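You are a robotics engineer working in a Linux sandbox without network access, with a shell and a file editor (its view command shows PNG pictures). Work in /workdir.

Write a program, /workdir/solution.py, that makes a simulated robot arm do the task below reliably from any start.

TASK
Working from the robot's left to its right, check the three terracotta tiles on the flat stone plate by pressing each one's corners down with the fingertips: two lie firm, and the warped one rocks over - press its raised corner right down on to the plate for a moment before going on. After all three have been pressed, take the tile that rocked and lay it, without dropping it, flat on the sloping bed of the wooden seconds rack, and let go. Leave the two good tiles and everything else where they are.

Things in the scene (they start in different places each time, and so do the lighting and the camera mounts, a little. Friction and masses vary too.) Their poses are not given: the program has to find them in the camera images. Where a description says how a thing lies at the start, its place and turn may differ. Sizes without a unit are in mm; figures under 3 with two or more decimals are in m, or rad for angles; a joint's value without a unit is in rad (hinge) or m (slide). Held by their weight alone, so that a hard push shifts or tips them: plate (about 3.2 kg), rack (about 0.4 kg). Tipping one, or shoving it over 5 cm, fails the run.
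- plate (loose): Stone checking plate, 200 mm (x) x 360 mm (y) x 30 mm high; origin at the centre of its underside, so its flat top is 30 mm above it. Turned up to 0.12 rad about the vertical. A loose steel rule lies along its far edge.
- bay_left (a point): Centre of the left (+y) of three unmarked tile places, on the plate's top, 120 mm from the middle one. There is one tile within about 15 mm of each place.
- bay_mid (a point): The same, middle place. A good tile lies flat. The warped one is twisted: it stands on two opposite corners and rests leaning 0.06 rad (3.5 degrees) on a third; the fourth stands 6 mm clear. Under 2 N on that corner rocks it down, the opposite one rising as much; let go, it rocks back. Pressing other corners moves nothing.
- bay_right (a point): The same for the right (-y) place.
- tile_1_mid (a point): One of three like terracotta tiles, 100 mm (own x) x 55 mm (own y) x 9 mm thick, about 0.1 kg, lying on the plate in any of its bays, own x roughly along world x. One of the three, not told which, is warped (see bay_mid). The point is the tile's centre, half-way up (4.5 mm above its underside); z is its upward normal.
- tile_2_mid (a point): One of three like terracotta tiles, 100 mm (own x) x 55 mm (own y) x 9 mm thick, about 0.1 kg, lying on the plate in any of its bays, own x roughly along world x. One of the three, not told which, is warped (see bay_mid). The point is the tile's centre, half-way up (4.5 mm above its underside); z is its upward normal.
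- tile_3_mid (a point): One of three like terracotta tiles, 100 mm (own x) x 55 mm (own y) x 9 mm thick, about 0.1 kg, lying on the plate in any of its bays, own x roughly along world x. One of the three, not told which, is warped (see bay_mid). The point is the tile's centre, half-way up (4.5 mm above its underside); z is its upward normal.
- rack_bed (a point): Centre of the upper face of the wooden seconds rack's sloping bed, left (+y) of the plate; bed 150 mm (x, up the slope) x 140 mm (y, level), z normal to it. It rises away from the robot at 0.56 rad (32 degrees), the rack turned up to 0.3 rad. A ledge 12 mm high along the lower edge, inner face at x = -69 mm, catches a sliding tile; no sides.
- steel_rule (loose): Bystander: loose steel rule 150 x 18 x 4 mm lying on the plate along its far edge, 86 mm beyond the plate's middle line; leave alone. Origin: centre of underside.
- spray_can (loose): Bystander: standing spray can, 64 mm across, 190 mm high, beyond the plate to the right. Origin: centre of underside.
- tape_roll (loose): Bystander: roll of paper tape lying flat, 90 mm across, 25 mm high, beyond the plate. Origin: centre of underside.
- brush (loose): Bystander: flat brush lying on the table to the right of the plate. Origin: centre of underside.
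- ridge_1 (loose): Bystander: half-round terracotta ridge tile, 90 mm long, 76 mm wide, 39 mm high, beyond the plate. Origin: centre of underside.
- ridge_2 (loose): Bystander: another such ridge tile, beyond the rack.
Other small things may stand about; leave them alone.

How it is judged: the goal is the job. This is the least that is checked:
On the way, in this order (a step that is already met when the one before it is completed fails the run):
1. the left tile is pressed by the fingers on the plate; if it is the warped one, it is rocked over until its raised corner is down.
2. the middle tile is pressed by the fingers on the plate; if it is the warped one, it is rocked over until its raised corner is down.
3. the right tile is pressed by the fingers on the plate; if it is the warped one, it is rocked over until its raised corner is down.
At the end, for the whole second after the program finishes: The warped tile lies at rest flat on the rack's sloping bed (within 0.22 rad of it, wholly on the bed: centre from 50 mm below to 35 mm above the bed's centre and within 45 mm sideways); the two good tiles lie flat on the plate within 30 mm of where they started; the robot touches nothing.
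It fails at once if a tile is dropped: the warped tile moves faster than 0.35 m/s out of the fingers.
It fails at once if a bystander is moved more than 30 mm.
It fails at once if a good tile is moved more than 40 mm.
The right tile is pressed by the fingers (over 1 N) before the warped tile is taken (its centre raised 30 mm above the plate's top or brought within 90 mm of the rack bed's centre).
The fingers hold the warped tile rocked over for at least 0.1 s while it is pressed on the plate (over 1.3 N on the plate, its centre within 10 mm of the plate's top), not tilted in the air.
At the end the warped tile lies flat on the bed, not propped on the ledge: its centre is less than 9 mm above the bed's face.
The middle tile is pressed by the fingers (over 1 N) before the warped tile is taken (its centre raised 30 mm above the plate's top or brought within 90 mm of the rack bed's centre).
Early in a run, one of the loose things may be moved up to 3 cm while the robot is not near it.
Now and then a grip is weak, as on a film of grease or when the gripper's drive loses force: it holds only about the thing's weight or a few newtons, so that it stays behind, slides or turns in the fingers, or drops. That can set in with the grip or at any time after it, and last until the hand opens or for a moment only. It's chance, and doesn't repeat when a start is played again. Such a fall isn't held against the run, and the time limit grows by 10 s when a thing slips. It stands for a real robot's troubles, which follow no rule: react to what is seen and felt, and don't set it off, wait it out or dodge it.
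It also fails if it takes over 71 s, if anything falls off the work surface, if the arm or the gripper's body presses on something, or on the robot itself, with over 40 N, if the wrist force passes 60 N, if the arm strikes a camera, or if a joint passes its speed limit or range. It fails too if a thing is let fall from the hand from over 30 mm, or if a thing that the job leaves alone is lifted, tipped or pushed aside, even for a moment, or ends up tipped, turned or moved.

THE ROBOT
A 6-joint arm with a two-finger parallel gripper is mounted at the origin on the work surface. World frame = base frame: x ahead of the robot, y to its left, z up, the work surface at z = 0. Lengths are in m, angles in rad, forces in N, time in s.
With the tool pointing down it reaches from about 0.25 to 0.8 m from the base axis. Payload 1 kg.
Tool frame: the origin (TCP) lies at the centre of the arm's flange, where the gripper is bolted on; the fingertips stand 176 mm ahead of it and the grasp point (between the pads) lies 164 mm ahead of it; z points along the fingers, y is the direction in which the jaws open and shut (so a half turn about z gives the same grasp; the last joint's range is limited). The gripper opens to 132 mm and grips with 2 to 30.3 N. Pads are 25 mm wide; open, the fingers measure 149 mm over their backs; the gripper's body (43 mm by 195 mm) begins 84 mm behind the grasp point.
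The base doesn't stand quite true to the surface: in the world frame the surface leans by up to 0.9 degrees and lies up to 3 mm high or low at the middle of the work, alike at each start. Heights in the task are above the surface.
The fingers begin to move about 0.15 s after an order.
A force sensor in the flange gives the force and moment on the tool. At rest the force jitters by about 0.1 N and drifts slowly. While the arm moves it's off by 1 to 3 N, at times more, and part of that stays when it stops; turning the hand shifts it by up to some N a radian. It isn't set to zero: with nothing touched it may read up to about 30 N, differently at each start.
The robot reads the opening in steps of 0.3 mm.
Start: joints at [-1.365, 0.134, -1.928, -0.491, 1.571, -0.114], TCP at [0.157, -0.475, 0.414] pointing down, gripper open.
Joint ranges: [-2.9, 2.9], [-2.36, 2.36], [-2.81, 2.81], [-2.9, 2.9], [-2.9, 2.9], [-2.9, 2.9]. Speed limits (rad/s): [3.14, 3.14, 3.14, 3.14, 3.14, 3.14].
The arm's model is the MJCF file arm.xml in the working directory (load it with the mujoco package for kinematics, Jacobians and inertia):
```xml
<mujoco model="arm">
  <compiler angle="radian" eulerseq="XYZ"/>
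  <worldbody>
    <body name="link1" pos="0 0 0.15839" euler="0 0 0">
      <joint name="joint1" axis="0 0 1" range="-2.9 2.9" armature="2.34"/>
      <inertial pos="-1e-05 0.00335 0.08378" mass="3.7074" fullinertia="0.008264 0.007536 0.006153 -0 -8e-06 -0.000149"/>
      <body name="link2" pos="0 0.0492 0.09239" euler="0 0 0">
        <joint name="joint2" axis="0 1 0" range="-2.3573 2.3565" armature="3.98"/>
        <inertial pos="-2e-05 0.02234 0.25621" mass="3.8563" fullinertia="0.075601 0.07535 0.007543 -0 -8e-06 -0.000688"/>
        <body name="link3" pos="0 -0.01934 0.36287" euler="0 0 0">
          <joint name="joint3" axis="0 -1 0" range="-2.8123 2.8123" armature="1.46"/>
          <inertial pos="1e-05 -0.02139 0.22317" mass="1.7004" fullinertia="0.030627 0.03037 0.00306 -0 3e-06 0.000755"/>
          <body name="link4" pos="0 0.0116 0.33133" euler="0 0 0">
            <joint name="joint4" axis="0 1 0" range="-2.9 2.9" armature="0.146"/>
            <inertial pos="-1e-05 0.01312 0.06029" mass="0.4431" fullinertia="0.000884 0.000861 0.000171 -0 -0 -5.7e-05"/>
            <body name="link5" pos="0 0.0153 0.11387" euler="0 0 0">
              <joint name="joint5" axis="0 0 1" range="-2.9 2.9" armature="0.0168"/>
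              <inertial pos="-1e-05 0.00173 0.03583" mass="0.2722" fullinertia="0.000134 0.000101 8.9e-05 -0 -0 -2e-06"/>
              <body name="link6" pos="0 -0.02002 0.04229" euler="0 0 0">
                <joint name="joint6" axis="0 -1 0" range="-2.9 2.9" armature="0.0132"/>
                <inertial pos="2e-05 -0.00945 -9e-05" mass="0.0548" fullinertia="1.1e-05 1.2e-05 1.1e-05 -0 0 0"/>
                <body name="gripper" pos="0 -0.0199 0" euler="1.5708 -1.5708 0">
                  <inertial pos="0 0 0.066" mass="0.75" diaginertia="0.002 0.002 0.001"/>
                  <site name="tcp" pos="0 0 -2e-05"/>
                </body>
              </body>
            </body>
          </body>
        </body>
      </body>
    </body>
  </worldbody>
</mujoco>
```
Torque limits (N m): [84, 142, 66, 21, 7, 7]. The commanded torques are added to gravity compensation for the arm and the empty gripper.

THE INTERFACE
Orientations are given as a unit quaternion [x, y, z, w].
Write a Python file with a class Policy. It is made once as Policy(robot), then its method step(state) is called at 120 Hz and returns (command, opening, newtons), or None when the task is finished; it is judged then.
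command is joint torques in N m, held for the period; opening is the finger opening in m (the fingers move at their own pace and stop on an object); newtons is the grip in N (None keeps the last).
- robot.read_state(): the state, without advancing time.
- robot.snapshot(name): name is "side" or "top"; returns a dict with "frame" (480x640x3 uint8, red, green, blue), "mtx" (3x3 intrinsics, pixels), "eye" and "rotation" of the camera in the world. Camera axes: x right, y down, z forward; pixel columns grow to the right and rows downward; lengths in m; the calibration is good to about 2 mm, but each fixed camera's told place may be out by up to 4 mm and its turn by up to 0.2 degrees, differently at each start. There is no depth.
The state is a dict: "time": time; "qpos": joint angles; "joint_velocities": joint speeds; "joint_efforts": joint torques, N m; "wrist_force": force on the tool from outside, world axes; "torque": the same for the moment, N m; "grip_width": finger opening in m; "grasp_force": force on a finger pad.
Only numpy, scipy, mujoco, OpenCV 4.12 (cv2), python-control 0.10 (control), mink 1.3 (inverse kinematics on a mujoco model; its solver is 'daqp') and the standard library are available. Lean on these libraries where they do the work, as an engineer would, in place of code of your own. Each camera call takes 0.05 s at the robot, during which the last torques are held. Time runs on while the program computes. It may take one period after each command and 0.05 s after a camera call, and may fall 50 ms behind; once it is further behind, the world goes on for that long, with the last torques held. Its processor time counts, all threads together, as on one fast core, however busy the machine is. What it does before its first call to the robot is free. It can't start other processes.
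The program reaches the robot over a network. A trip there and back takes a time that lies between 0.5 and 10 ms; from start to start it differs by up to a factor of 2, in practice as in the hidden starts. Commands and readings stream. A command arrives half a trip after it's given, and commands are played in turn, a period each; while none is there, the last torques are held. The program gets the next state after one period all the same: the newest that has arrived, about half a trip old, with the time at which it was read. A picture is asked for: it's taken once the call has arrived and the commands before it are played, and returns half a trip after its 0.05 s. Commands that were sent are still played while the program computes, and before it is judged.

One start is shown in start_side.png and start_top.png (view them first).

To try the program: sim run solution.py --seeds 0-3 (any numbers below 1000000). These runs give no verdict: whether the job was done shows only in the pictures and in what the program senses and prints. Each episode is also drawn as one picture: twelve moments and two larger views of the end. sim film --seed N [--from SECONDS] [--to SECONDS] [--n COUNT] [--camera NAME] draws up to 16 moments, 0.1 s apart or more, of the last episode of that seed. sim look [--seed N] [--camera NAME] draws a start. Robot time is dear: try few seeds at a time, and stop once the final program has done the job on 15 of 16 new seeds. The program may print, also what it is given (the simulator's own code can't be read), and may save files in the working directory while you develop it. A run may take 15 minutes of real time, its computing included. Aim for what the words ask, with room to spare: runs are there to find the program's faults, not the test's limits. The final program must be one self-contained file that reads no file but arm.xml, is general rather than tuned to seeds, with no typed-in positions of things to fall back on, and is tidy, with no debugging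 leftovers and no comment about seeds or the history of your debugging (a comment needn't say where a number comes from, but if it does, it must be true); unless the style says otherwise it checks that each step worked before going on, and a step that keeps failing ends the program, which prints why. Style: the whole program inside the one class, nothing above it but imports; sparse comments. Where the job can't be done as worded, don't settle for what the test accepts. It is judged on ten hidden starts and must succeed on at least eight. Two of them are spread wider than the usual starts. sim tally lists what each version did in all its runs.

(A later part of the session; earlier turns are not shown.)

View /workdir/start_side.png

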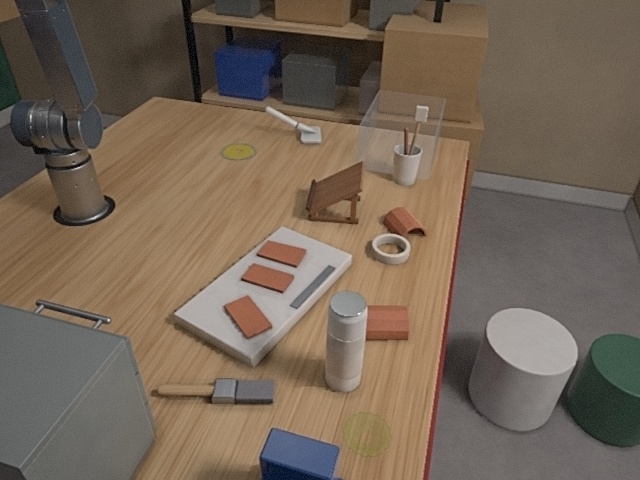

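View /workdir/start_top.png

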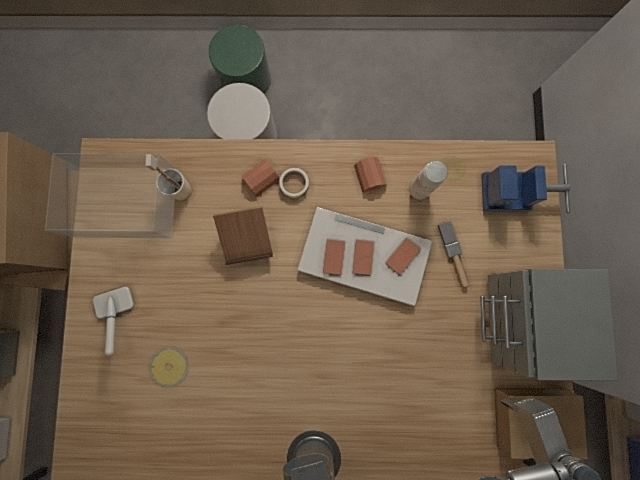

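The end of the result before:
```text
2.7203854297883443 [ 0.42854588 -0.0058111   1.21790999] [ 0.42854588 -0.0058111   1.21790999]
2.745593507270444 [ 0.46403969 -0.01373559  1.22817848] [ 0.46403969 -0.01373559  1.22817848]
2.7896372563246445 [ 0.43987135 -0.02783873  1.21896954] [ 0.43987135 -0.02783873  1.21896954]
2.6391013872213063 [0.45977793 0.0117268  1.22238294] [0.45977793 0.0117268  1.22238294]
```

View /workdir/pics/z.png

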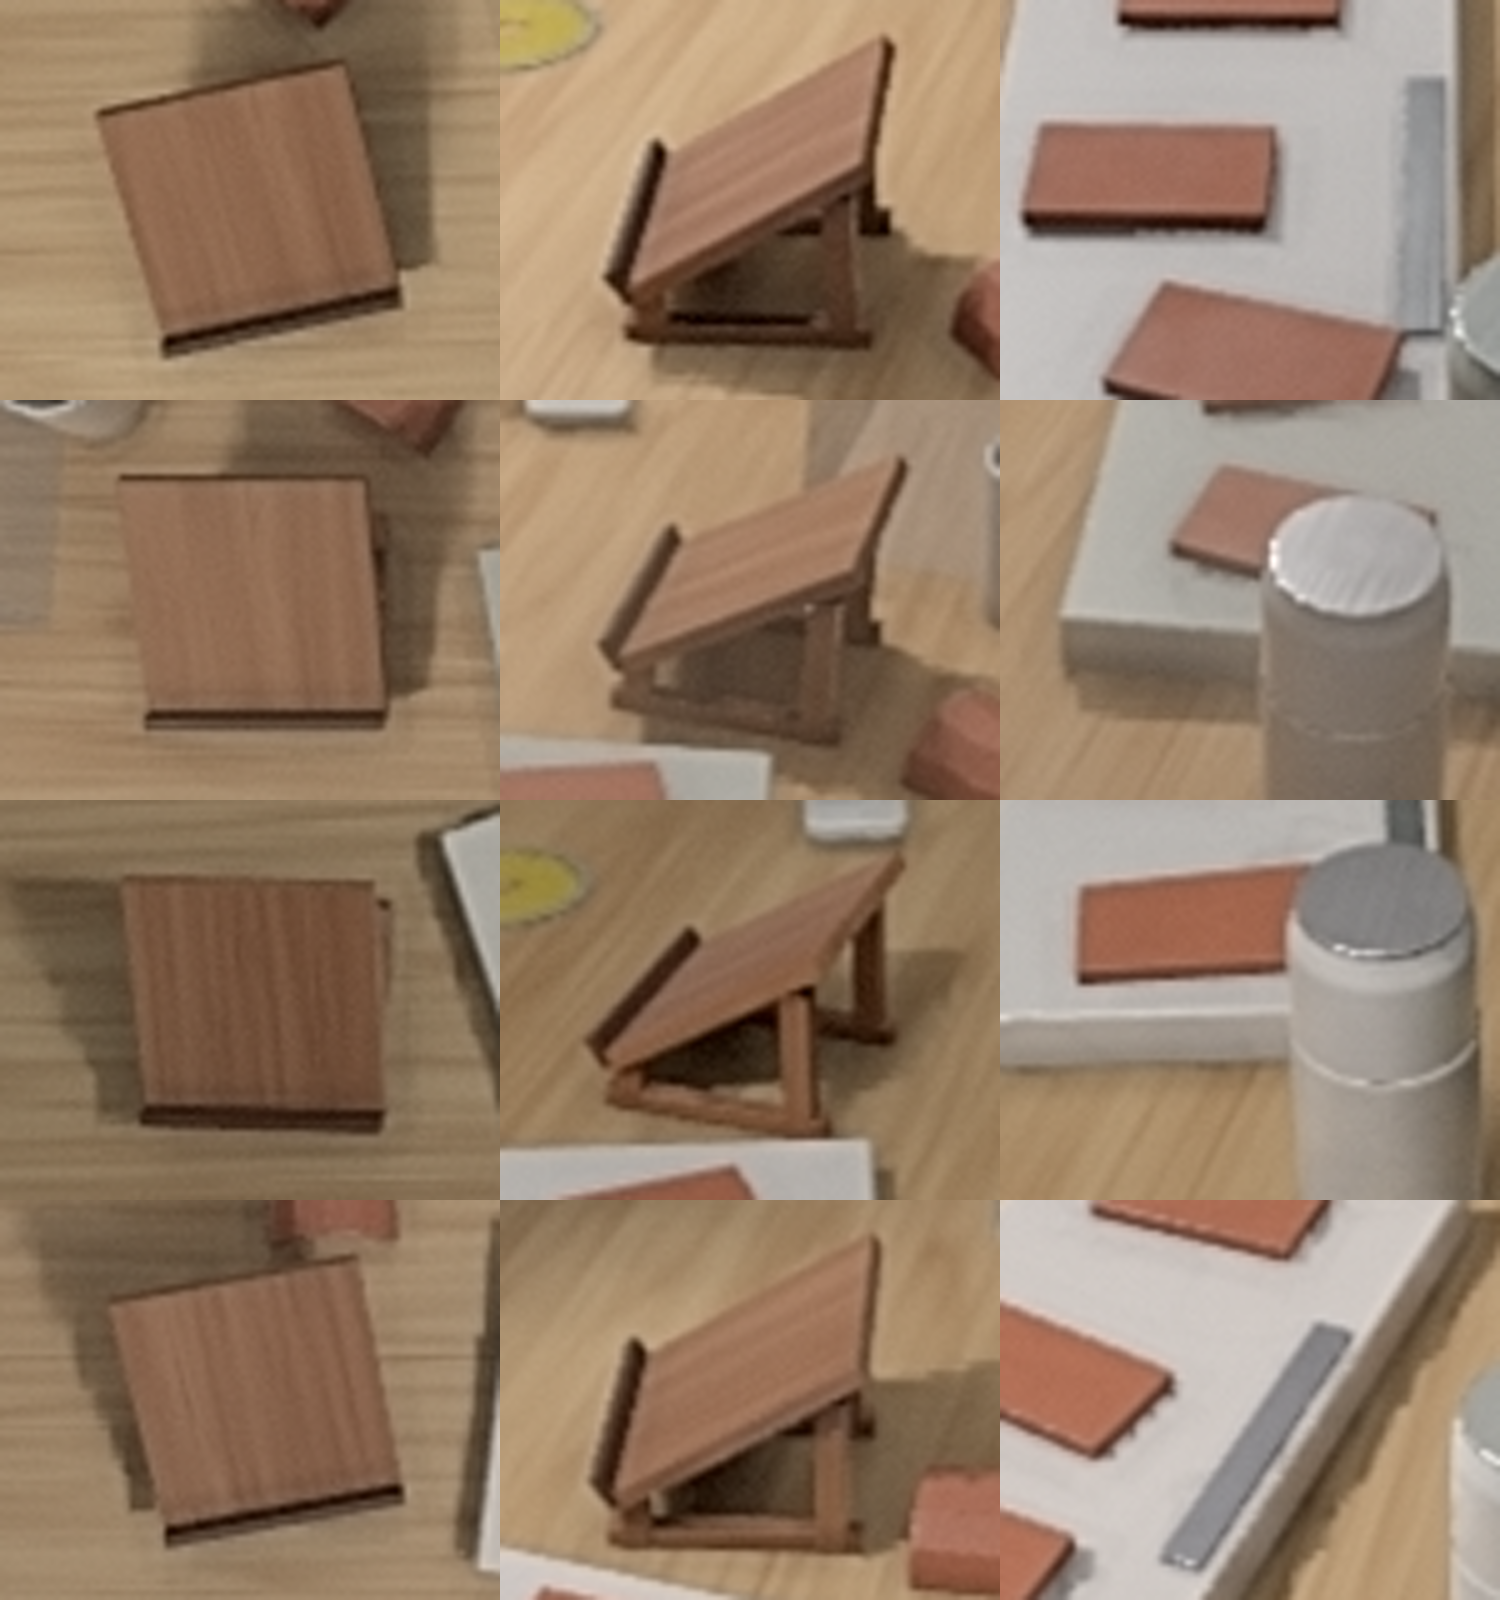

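```bash
cd /workdir; cat > feat.py <<'E'
import pickle,cv2,numpy as np
rows=[]
for s in (0,6,11,18,19):
    d=pickle.load(open(f'data/s{s}.pkl','rb'));r=[]
    for c,box in(('top',(130,100,530,380)),('side',(110,130,490,410))):
        im=d[c][0]['frame'][box[1]:box[3],box[0]:box[2]].astype('f4')
        L=np.log(cv2.GaussianBlur(im,(0,0),.8)+8)
        f=L[...,0]-L[...,1]
        r.append(np.clip(f*400,0,255))
        if c=='top': r.append(np.clip((L[...,1]-L[...,2])*400,0,255))
    rows.append(np.hstack(r))
cv2.imwrite('pics/z.png',cv2.applyColorMap(np.vstack(rows).astype('u1'),cv2.COLORMAP_TURBO))
E
python feat.py
```

View /workdir/pics/z.png

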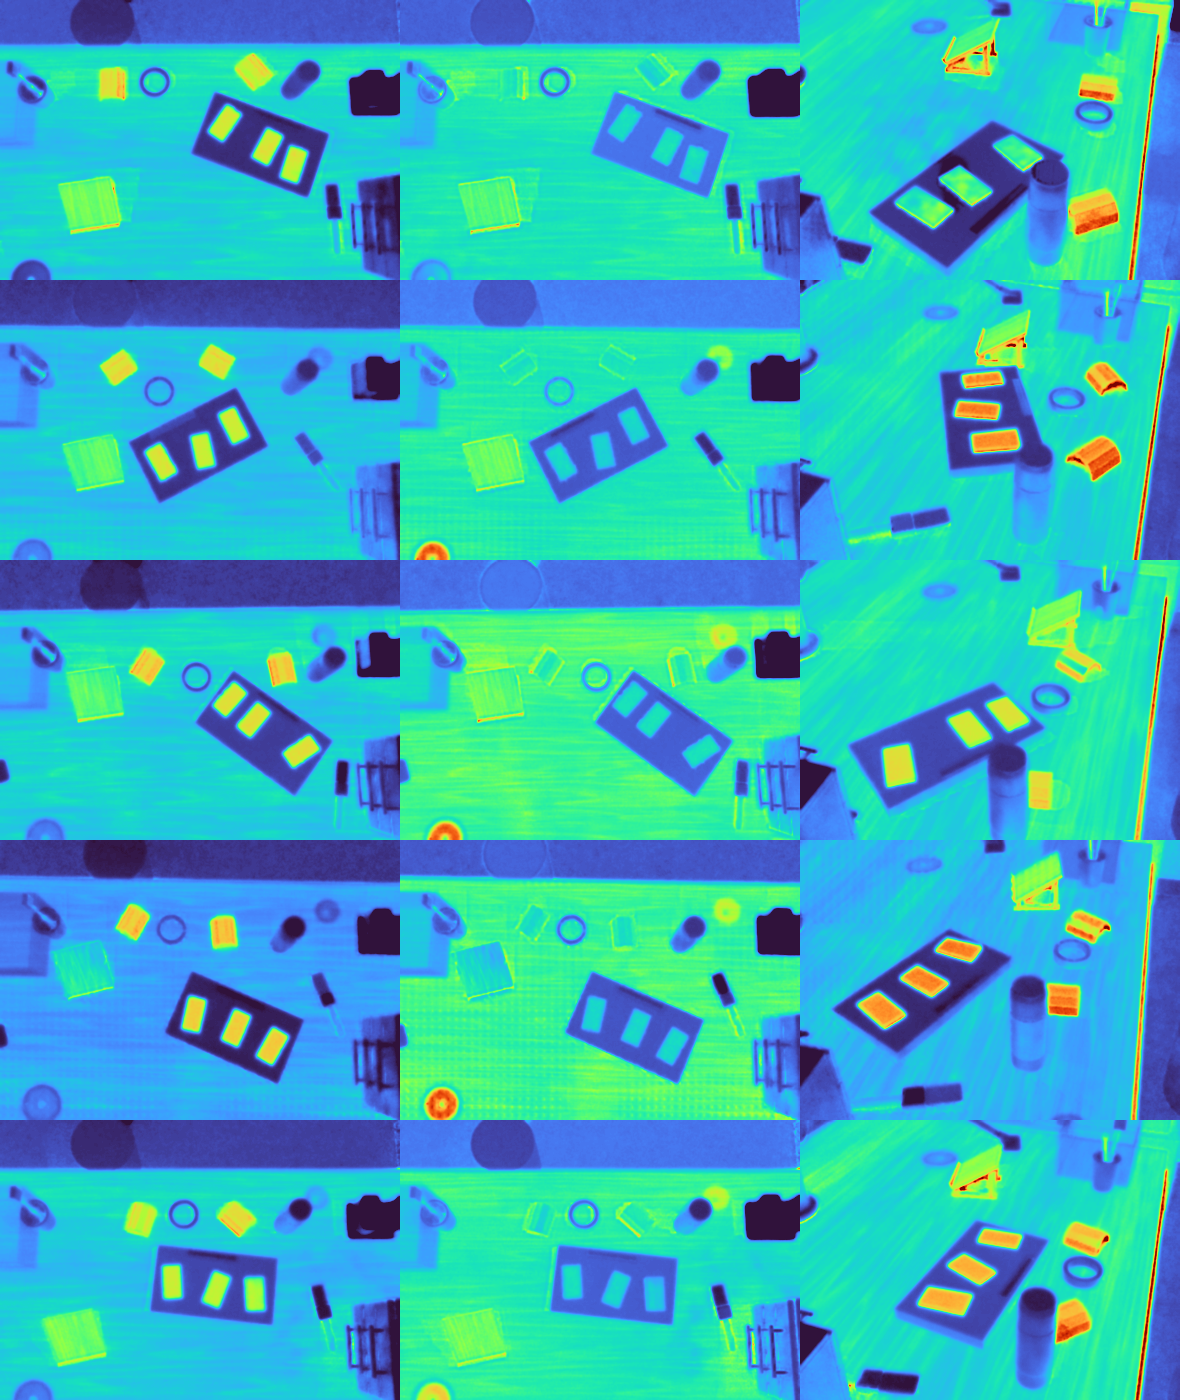

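```bash
cd /workdir; cat > vis.py <<'E'
import pickle,cv2,numpy as np,time,itertools
from scipy.spatial.transform import Rotation as Ro
cv2.setNumThreads(1)
def view(s):
    L=np.log(cv2.GaussianBlur(s['frame'].astype('f4'),(0,0),.7)+20)
    R=Ro.from_quat(s['rotation']).as_matrix()
    return dict(red=L[...,0]-L[...,1],P=s['mtx']@R.T,eye=np.array(s['eye']),im=s['frame'])
def proj(v,p):
    h=(p-v['eye'])@v['P'].T; return h[...,:2]/h[...,2:]
def samp(v,uv):
    m=uv.astype('f4').reshape(len(uv),-1,2)
    return np.concatenate([cv2.remap(v['red'],m[i:i+30000],None,cv2.INTER_LINEAR,borderMode=cv2.BORDER_REPLICATE) for i in range(0,len(m),30000)]).reshape(uv.shape[:-1])
def rot(y,s=0): return Ro.from_euler('ZY',[y,-s]).as_matrix()
def scan(v,size,C,yaws,slope=0,sign=1,m=.008):
    t=np.array([-.7,0,.7]);o=np.ones(3)
    e=np.array([[o,t],[-o,t],[t,o],[t,-o]]).transpose(0,2,1)
    n=np.trunc(e); pts=np.stack([e*np.array(size[:2])/2+k*m*n for k in(-1,1)]).reshape(-1,2)
    H=((C-v['eye'])@v['P'].T).astype('f4')
    S=[]
    for y in yaws:
        h=H[:,None]+(pts@rot(y,slope)[:,:2].T@v['P'].T).astype('f4')
        f=samp(v,h[...,:2]/h[...,2:]).reshape(-1,2,12)
        d=sign*(f[:,0]-f[:,1]); S.append(d.mean(1)-d.std(1))
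    S=np.array(S); return S.max(0),yaws[S.argmax(0)]
def grid(x,y,z,s): return np.stack(np.meshgrid(np.arange(*x,s),np.arange(*y,s),[z]),-1).reshape(-1,3)
def box(size,c=(0,0,0)): return np.array(list(itertools.product((-.5,.5),(-.5,.5),(-1,0))))*size+c
def refine(vs,V,x,free,sign=1,slope=0):
    x=np.array(x,float); f=lambda x:V@rot(x[3],slope).T+x[:3]
    for reach in(4,3,2):
        A=[];b=[];W=[]
        for v in vs:
            uv=proj(v,f(x)); h=cv2.convexHull(uv.astype('f4'),returnPoints=False)[:,0]
            J=np.stack([(proj(v,f(x+1e-4*np.eye(4)[k]))-uv)/1e-4 for k in free],-1)
            for i,j in zip(h,np.roll(h,-1)):
                d=uv[j]-uv[i];l=np.hypot(*d)
                if l<8: continue
                n=np.array([d[1],-d[0]])/l; t=np.linspace(2.5/l,1-2.5/l,int(l/2))[:,None]
                o=np.arange(-reach-1,reach+1.01,.125)
                p=sign*samp(v,(uv[i]+t*d)[:,None]+o[:,None]*n); g=p[:,:-16]-p[:,16:]
                b.append(o[8:-8][g.argmax(1)]);W.append(np.clip(g.max(1)/.06,0,1)**2)
                A.append(np.c_[(1-t)*(n@J[i])+t*(n@J[j]),np.ones(len(t))])
        A=np.vstack(A);b=np.concatenate(b);W=np.concatenate(W);w=W
        for _ in range(5):
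            s=np.linalg.solve(A.T@(A*w[:,None])+1e-3*np.eye(A.shape[1]),A.T@(w*b)); r=b-A@s; w=W/(1+(r/.5)**2)
        x[free]+=s[:-1]
    return x,w.mean(),s[-1]
T=(.1,.055,.009);P=(.2,.36,.03);B=(.15,.14,.008)
RV=np.vstack([box(B),box((.006,.14,.012),(-.072,0,.012))])
if __name__=='__main__':
  np.set_printoptions(precision=1,suppress=True,linewidth=200);ims=[]
  for s in range(24):
    d=pickle.load(open(f'data/s{s}.pkl','rb'));t0=time.process_time()
    top,side=view(d['top'][0]),view(d['side'][0])
    C=grid((.25,.8),(-.4,.25),.03,.015);S,Y=scan(top,P,C,np.arange(-1,1,.08),sign=-1,m=.014);i=S.argmax();sp=S[i]
    pl,qp,_=refine([top],box(P),[*C[i],Y[i]],[0,1,3],-1)
    C=grid((-.07,.07),(-.17,.17),.01,.006)@rot(pl[3]).T+pl[:3];S,Y=scan(top,T,C,np.arange(-1.57,1.57,.15));tl=[];df=[]
    for k in range(3):
        i=S.argmax();a,q,g=refine([top],box(T),[*C[i],Y[i]],[0,1,3]);S[np.linalg.norm(C-C[i],axis=1)<.05]=-9
        b,q2,g2=refine([side],box(T),a,[0,1,3]);b,q2,g2=refine([side],box(T),b,[0,1,3]);tl.append(a);df.append([*((b-a)[[0,1,3]]*[1e3,1e3,57]),q,q2])
    C=grid((.22,.82),(.05,.6),.07,.01);S,Y=scan(top,B,C,np.arange(-.7,.71,.1),.56,m=.012);i=S.argmax()
    r,q,g=refine([top],RV,[*C[i],Y[i]],[0,1,3],slope=.56)
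    r2,q2,g=refine([top,side],RV,r,[0,1,2,3],slope=.56)
    print(s,'%.2f %.2f'%(sp,qp),*np.array(df),'| %.3f %.3f'%(S[i],S[np.linalg.norm(C-C[i],axis=1)>.05].max()),r2*[1e3,1e3,1e3,57],(r2-r)*[1e3,1e3,1e3,57],'%.2f %.2f t%.2f'%(q,q2,time.process_time()-t0))
    for v in(top,side):
        c=proj(v,r2[:3]).astype(int)-40;im=cv2.resize(v['im'][c[1]:c[1]+80,c[0]:c[0]+80,::-1],None,fx=2.5,fy=2.5,interpolation=cv2.INTER_CUBIC)
        u=(proj(v,RV@rot(r2[3],.56).T+r2[:3])-c+.5)*2.5-.5
        cv2.polylines(im,[cv2.convexHull(u.round().astype('i4'))],True,(0,255,0));ims.append(im)
  cv2.imwrite('pics/z.png',np.vstack([np.hstack(ims[i:i+8]) for i in range(0,48,8)]))
E
OPENBLAS_NUM_THREADS=1 python vis.py
```

View /workdir/pics/z.png

```text
0 0.13 0.85 [-2.1 -5.4 -0.2  0.9  0.9] [-1.2 -7.1  0.1  0.8  0.9] [-3.2 -2.3  1.   0.8  0.6] | 0.060 0.006 [462.3 251.3  71.2   9. ] [-0.3 -0.4  1.2  0.2] 0.59 0.45 t0.12
1 0.10 0.83 [  8.3 -15.8   1.4   0.9   0.9] [  5.9 -13.2   2.4   0.8   0.7] [  7.8 -15.2   1.4   0.8   0.9] | 0.097 0.005 [500.3 189.9  58.4  11.8] [  0.5   2.1 -11.6   0.2] 0.61 0.47 t0.11
2 0.10 0.69 [ 1.7 -2.7  2.1  0.9  0.7] [ 1.  -4.   1.5  0.8  0.8] [ 0.2 -3.1  1.3  0.8  0.8] | 0.077 0.012 [504.3 301.2  67.9   1.9] [-0.1  0.3 -2.1  0.4] 0.64 0.46 t0.11
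3 0.10 0.75 [ 6.9 -6.2  3.4  0.8  0.6] [ 7.3 -8.6  1.6  0.8  0.8] [ 8.2 -7.1  0.8  0.8  0.8] | 0.098 0.005 [593.5 268.3  59.3  15.5] [  1.2   2.6 -10.7   0.5] 0.63 0.51 t0.11
4 0.12 0.78 [ 4.5 -5.8  2.2  0.8  0.7] [ 4.6 -6.2  1.8  0.9  0.8] [ 3.1 -5.3  1.2  0.8  0.8] | 0.042 0.005 [585.5 225.6  75.9   6.3] [-1.2 -1.3  5.9  0.4] 0.48 0.38 t0.12
5 0.09 0.70 [ 1.6 -3.4  1.9  0.9  0.8] [ 0.8 -1.   2.7  0.7  0.7] [ 2.3 -4.3  1.   0.9  0.8] | 0.095 0.004 [531.5 379.6  69.3  11.1] [-0.4  0.1 -0.7  0.6] 0.60 0.50 t0.12
6 0.11 0.86 [ 5.6 -2.6  1.3  0.8  0.8] [ 5.6 -2.3  0.9  0.8  0.8] [4.  0.3 1.9 0.9 0.7] | 0.064 0.011 [523.2 245.3  62.7  12. ] [ 0.5  2.  -7.3  0.2] 0.48 0.45 t0.12
7 0.11 0.83 [ 1.5 -2.9  0.8  0.9  0.6] [ 3.3 -5.7  0.9  0.8  0.8] [ 1.7 -3.2  1.6  0.9  0.9] | 0.084 0.008 [538.4 140.8  69.2   6.4] [ 0.1  0.  -0.8  0. ] 0.66 0.46 t0.12
8 0.07 0.76 [  2.5 -10.6   0.8   0.7   0.8] [ 1.6 -9.2  1.6  0.8  0.6] [ 1.9 -9.4  1.5  0.8  0.8] | 0.055 0.011 [448.8 273.8  71.9  -5.4] [-0.1 -0.4  1.9 -0.1] 0.60 0.45 t0.12
9 0.13 0.87 [-4.2 -7.   1.5  0.9  0.8] [-5.6 -5.3  3.7  0.9  0.8] [-7.  -5.6  1.4  0.9  0.8] | 0.062 0.007 [677.1 214.1  81.6  14.4] [-2.6 -2.2 11.6 -0.1] 0.50 0.35 t0.12
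10 0.13 0.83 [-1.2  6.1  2.6  0.8  0.3] [-2.7  7.   0.4  0.8  0.8] [-2.   5.1  1.6  0.9  0.8] | 0.055 0.008 [641.1 288.2  84.1   1.5] [-2.2 -3.6 14.1  0.2] 0.57 0.45 t0.12
11 0.06 0.87 [ 6.5 -4.9  0.4  0.8  0.6] [ 4.9 -3.3  1.   0.9  0.9] [ 3.6 -0.9  1.   0.8  0.7] | 0.029 0.005 [661.9 274.8  68.9   8.9] [ 0.3  0.6 -1.1  0.5] 0.42 0.46 t0.11
12 0.08 0.80 [ -2.5 -10.2   1.3   0.7   0.8] [ -1.3 -10.4   1.6   0.8   0.9] [-1.1 -8.7  2.8  0.8  0.6] | 0.086 0.007 [520.2 259.1  68.6  -3.6] [-1.1 -0.2 -1.4  1.1] 0.49 0.33 t0.11
13 0.11 0.79 [-4.3 -1.5  2.3  0.8  0.7] [-2.9 -4.5  0.4  0.8  0.8] [-3.7 -3.   0.2  0.9  0.9] | 0.077 0.004 [657.  175.7  73.   18.4] [-2.1 -1.9  3.   1. ] 0.52 0.37 t0.11
14 0.08 0.72 [  6.7 -12.3   2.6   0.7   0.6] [  5.8 -14.2   1.5   0.8   0.9] [  6.7 -13.3   1.8   0.8   0.8] | 0.072 0.011 [664.2 269.9  60.1  -4.7] [ 1.1  0.9 -9.9  1.5] 0.50 0.34 t0.11
15 0.08 0.75 [ 3.6 -7.4  0.5  0.9  0.8] [ 3.  -7.2  1.1  0.8  0.7] [ 3.7 -7.7  0.6  0.8  0.9] | 0.081 0.007 [535.8 341.6  60.8  12.5] [ 0.3  1.6 -9.2  0.4] 0.41 0.39 t0.12
16 0.09 0.89 [ 3.9 -8.5  1.4  0.9  0.9] [ 3.3 -5.9  3.7  0.8  0.6] [ 5.  -9.   0.9  0.8  0.8] | 0.104 0.018 [483.2 249.6  61.3  -1.7] [ 0.4  2.  -8.7  0.8] 0.60 0.44 t0.11
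17 0.08 0.67 [  6.5 -12.7   0.3   0.8   0.9] [  6.5 -12.1   1.1   0.8   0.8] [ 4.9 -8.9  1.6  0.8  0.8] | 0.056 0.004 [599.2 214.1  65.2  15.3] [ 0.7  1.3 -4.8 -0.2] 0.51 0.35 t0.12
18 0.10 0.77 [ 1.4 -4.5  0.5  0.9  0.8] [ 1.2 -2.9 -0.1  0.9  0.9] [-0.9  1.3  1.9  0.8  0.7] | 0.036 0.016 [643.3 303.8  75.8  16.9] [-2.1 -2.4  5.8  1.7] 0.39 0.33 t0.11
19 0.10 0.78 [  0.2 -10.1   1.3   0.8   0.9] [  0.6 -11.3   0.4   0.8   0.9] [  0.4 -10.7   1.4   0.8   0.6] | 0.055 0.016 [432.2 292.3  64.2  12.8] [-0.1 -0.5 -5.8  0.9] 0.39 0.33 t0.11
20 0.09 0.73 [  4.4 -10.3   0.3   0.8   0.8] [  5.7 -10.    1.2   0.9   0.9] [ 4.6 -7.8  1.8  0.8  0.6] | 0.069 0.007 [560.4 142.5  60.2  10.9] [ 0.4  1.1 -9.8  0.3] 0.61 0.45 t0.11
21 0.07 0.78 [ -0.2 -14.    0.6   0.9   0.9] [ -0.6 -11.9   1.7   0.8   0.6] [ -1.8 -13.    1.1   0.7   0.8] | 0.071 0.009 [469.9 367.3  62.4   1.7] [-0.5  1.8 -7.6  0.5] 0.40 0.35 t0.11
22 0.09 0.70 [0.2 0.4 1.5 0.8 0.8] [ 0.8 -0.6  1.5  0.8  0.7] [-1.7  1.8  2.8  0.9  0.7] | 0.110 0.016 [558.  273.1  71.2   4.3] [-0.3 -0.8  1.2  0.3] 0.56 0.43 t0.11
23 0.07 0.77 [-0.3 -8.   0.9  0.8  0.8] [-2.3 -6.5  2.7  0.8  0.6] [-0.1 -6.5  0.9  0.8  0.8] | 0.090 0.008 [543.1 324.4  66.8  15.1] [-0.2  0.6 -3.2  0.4] 0.54 0.39 t0.11
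```

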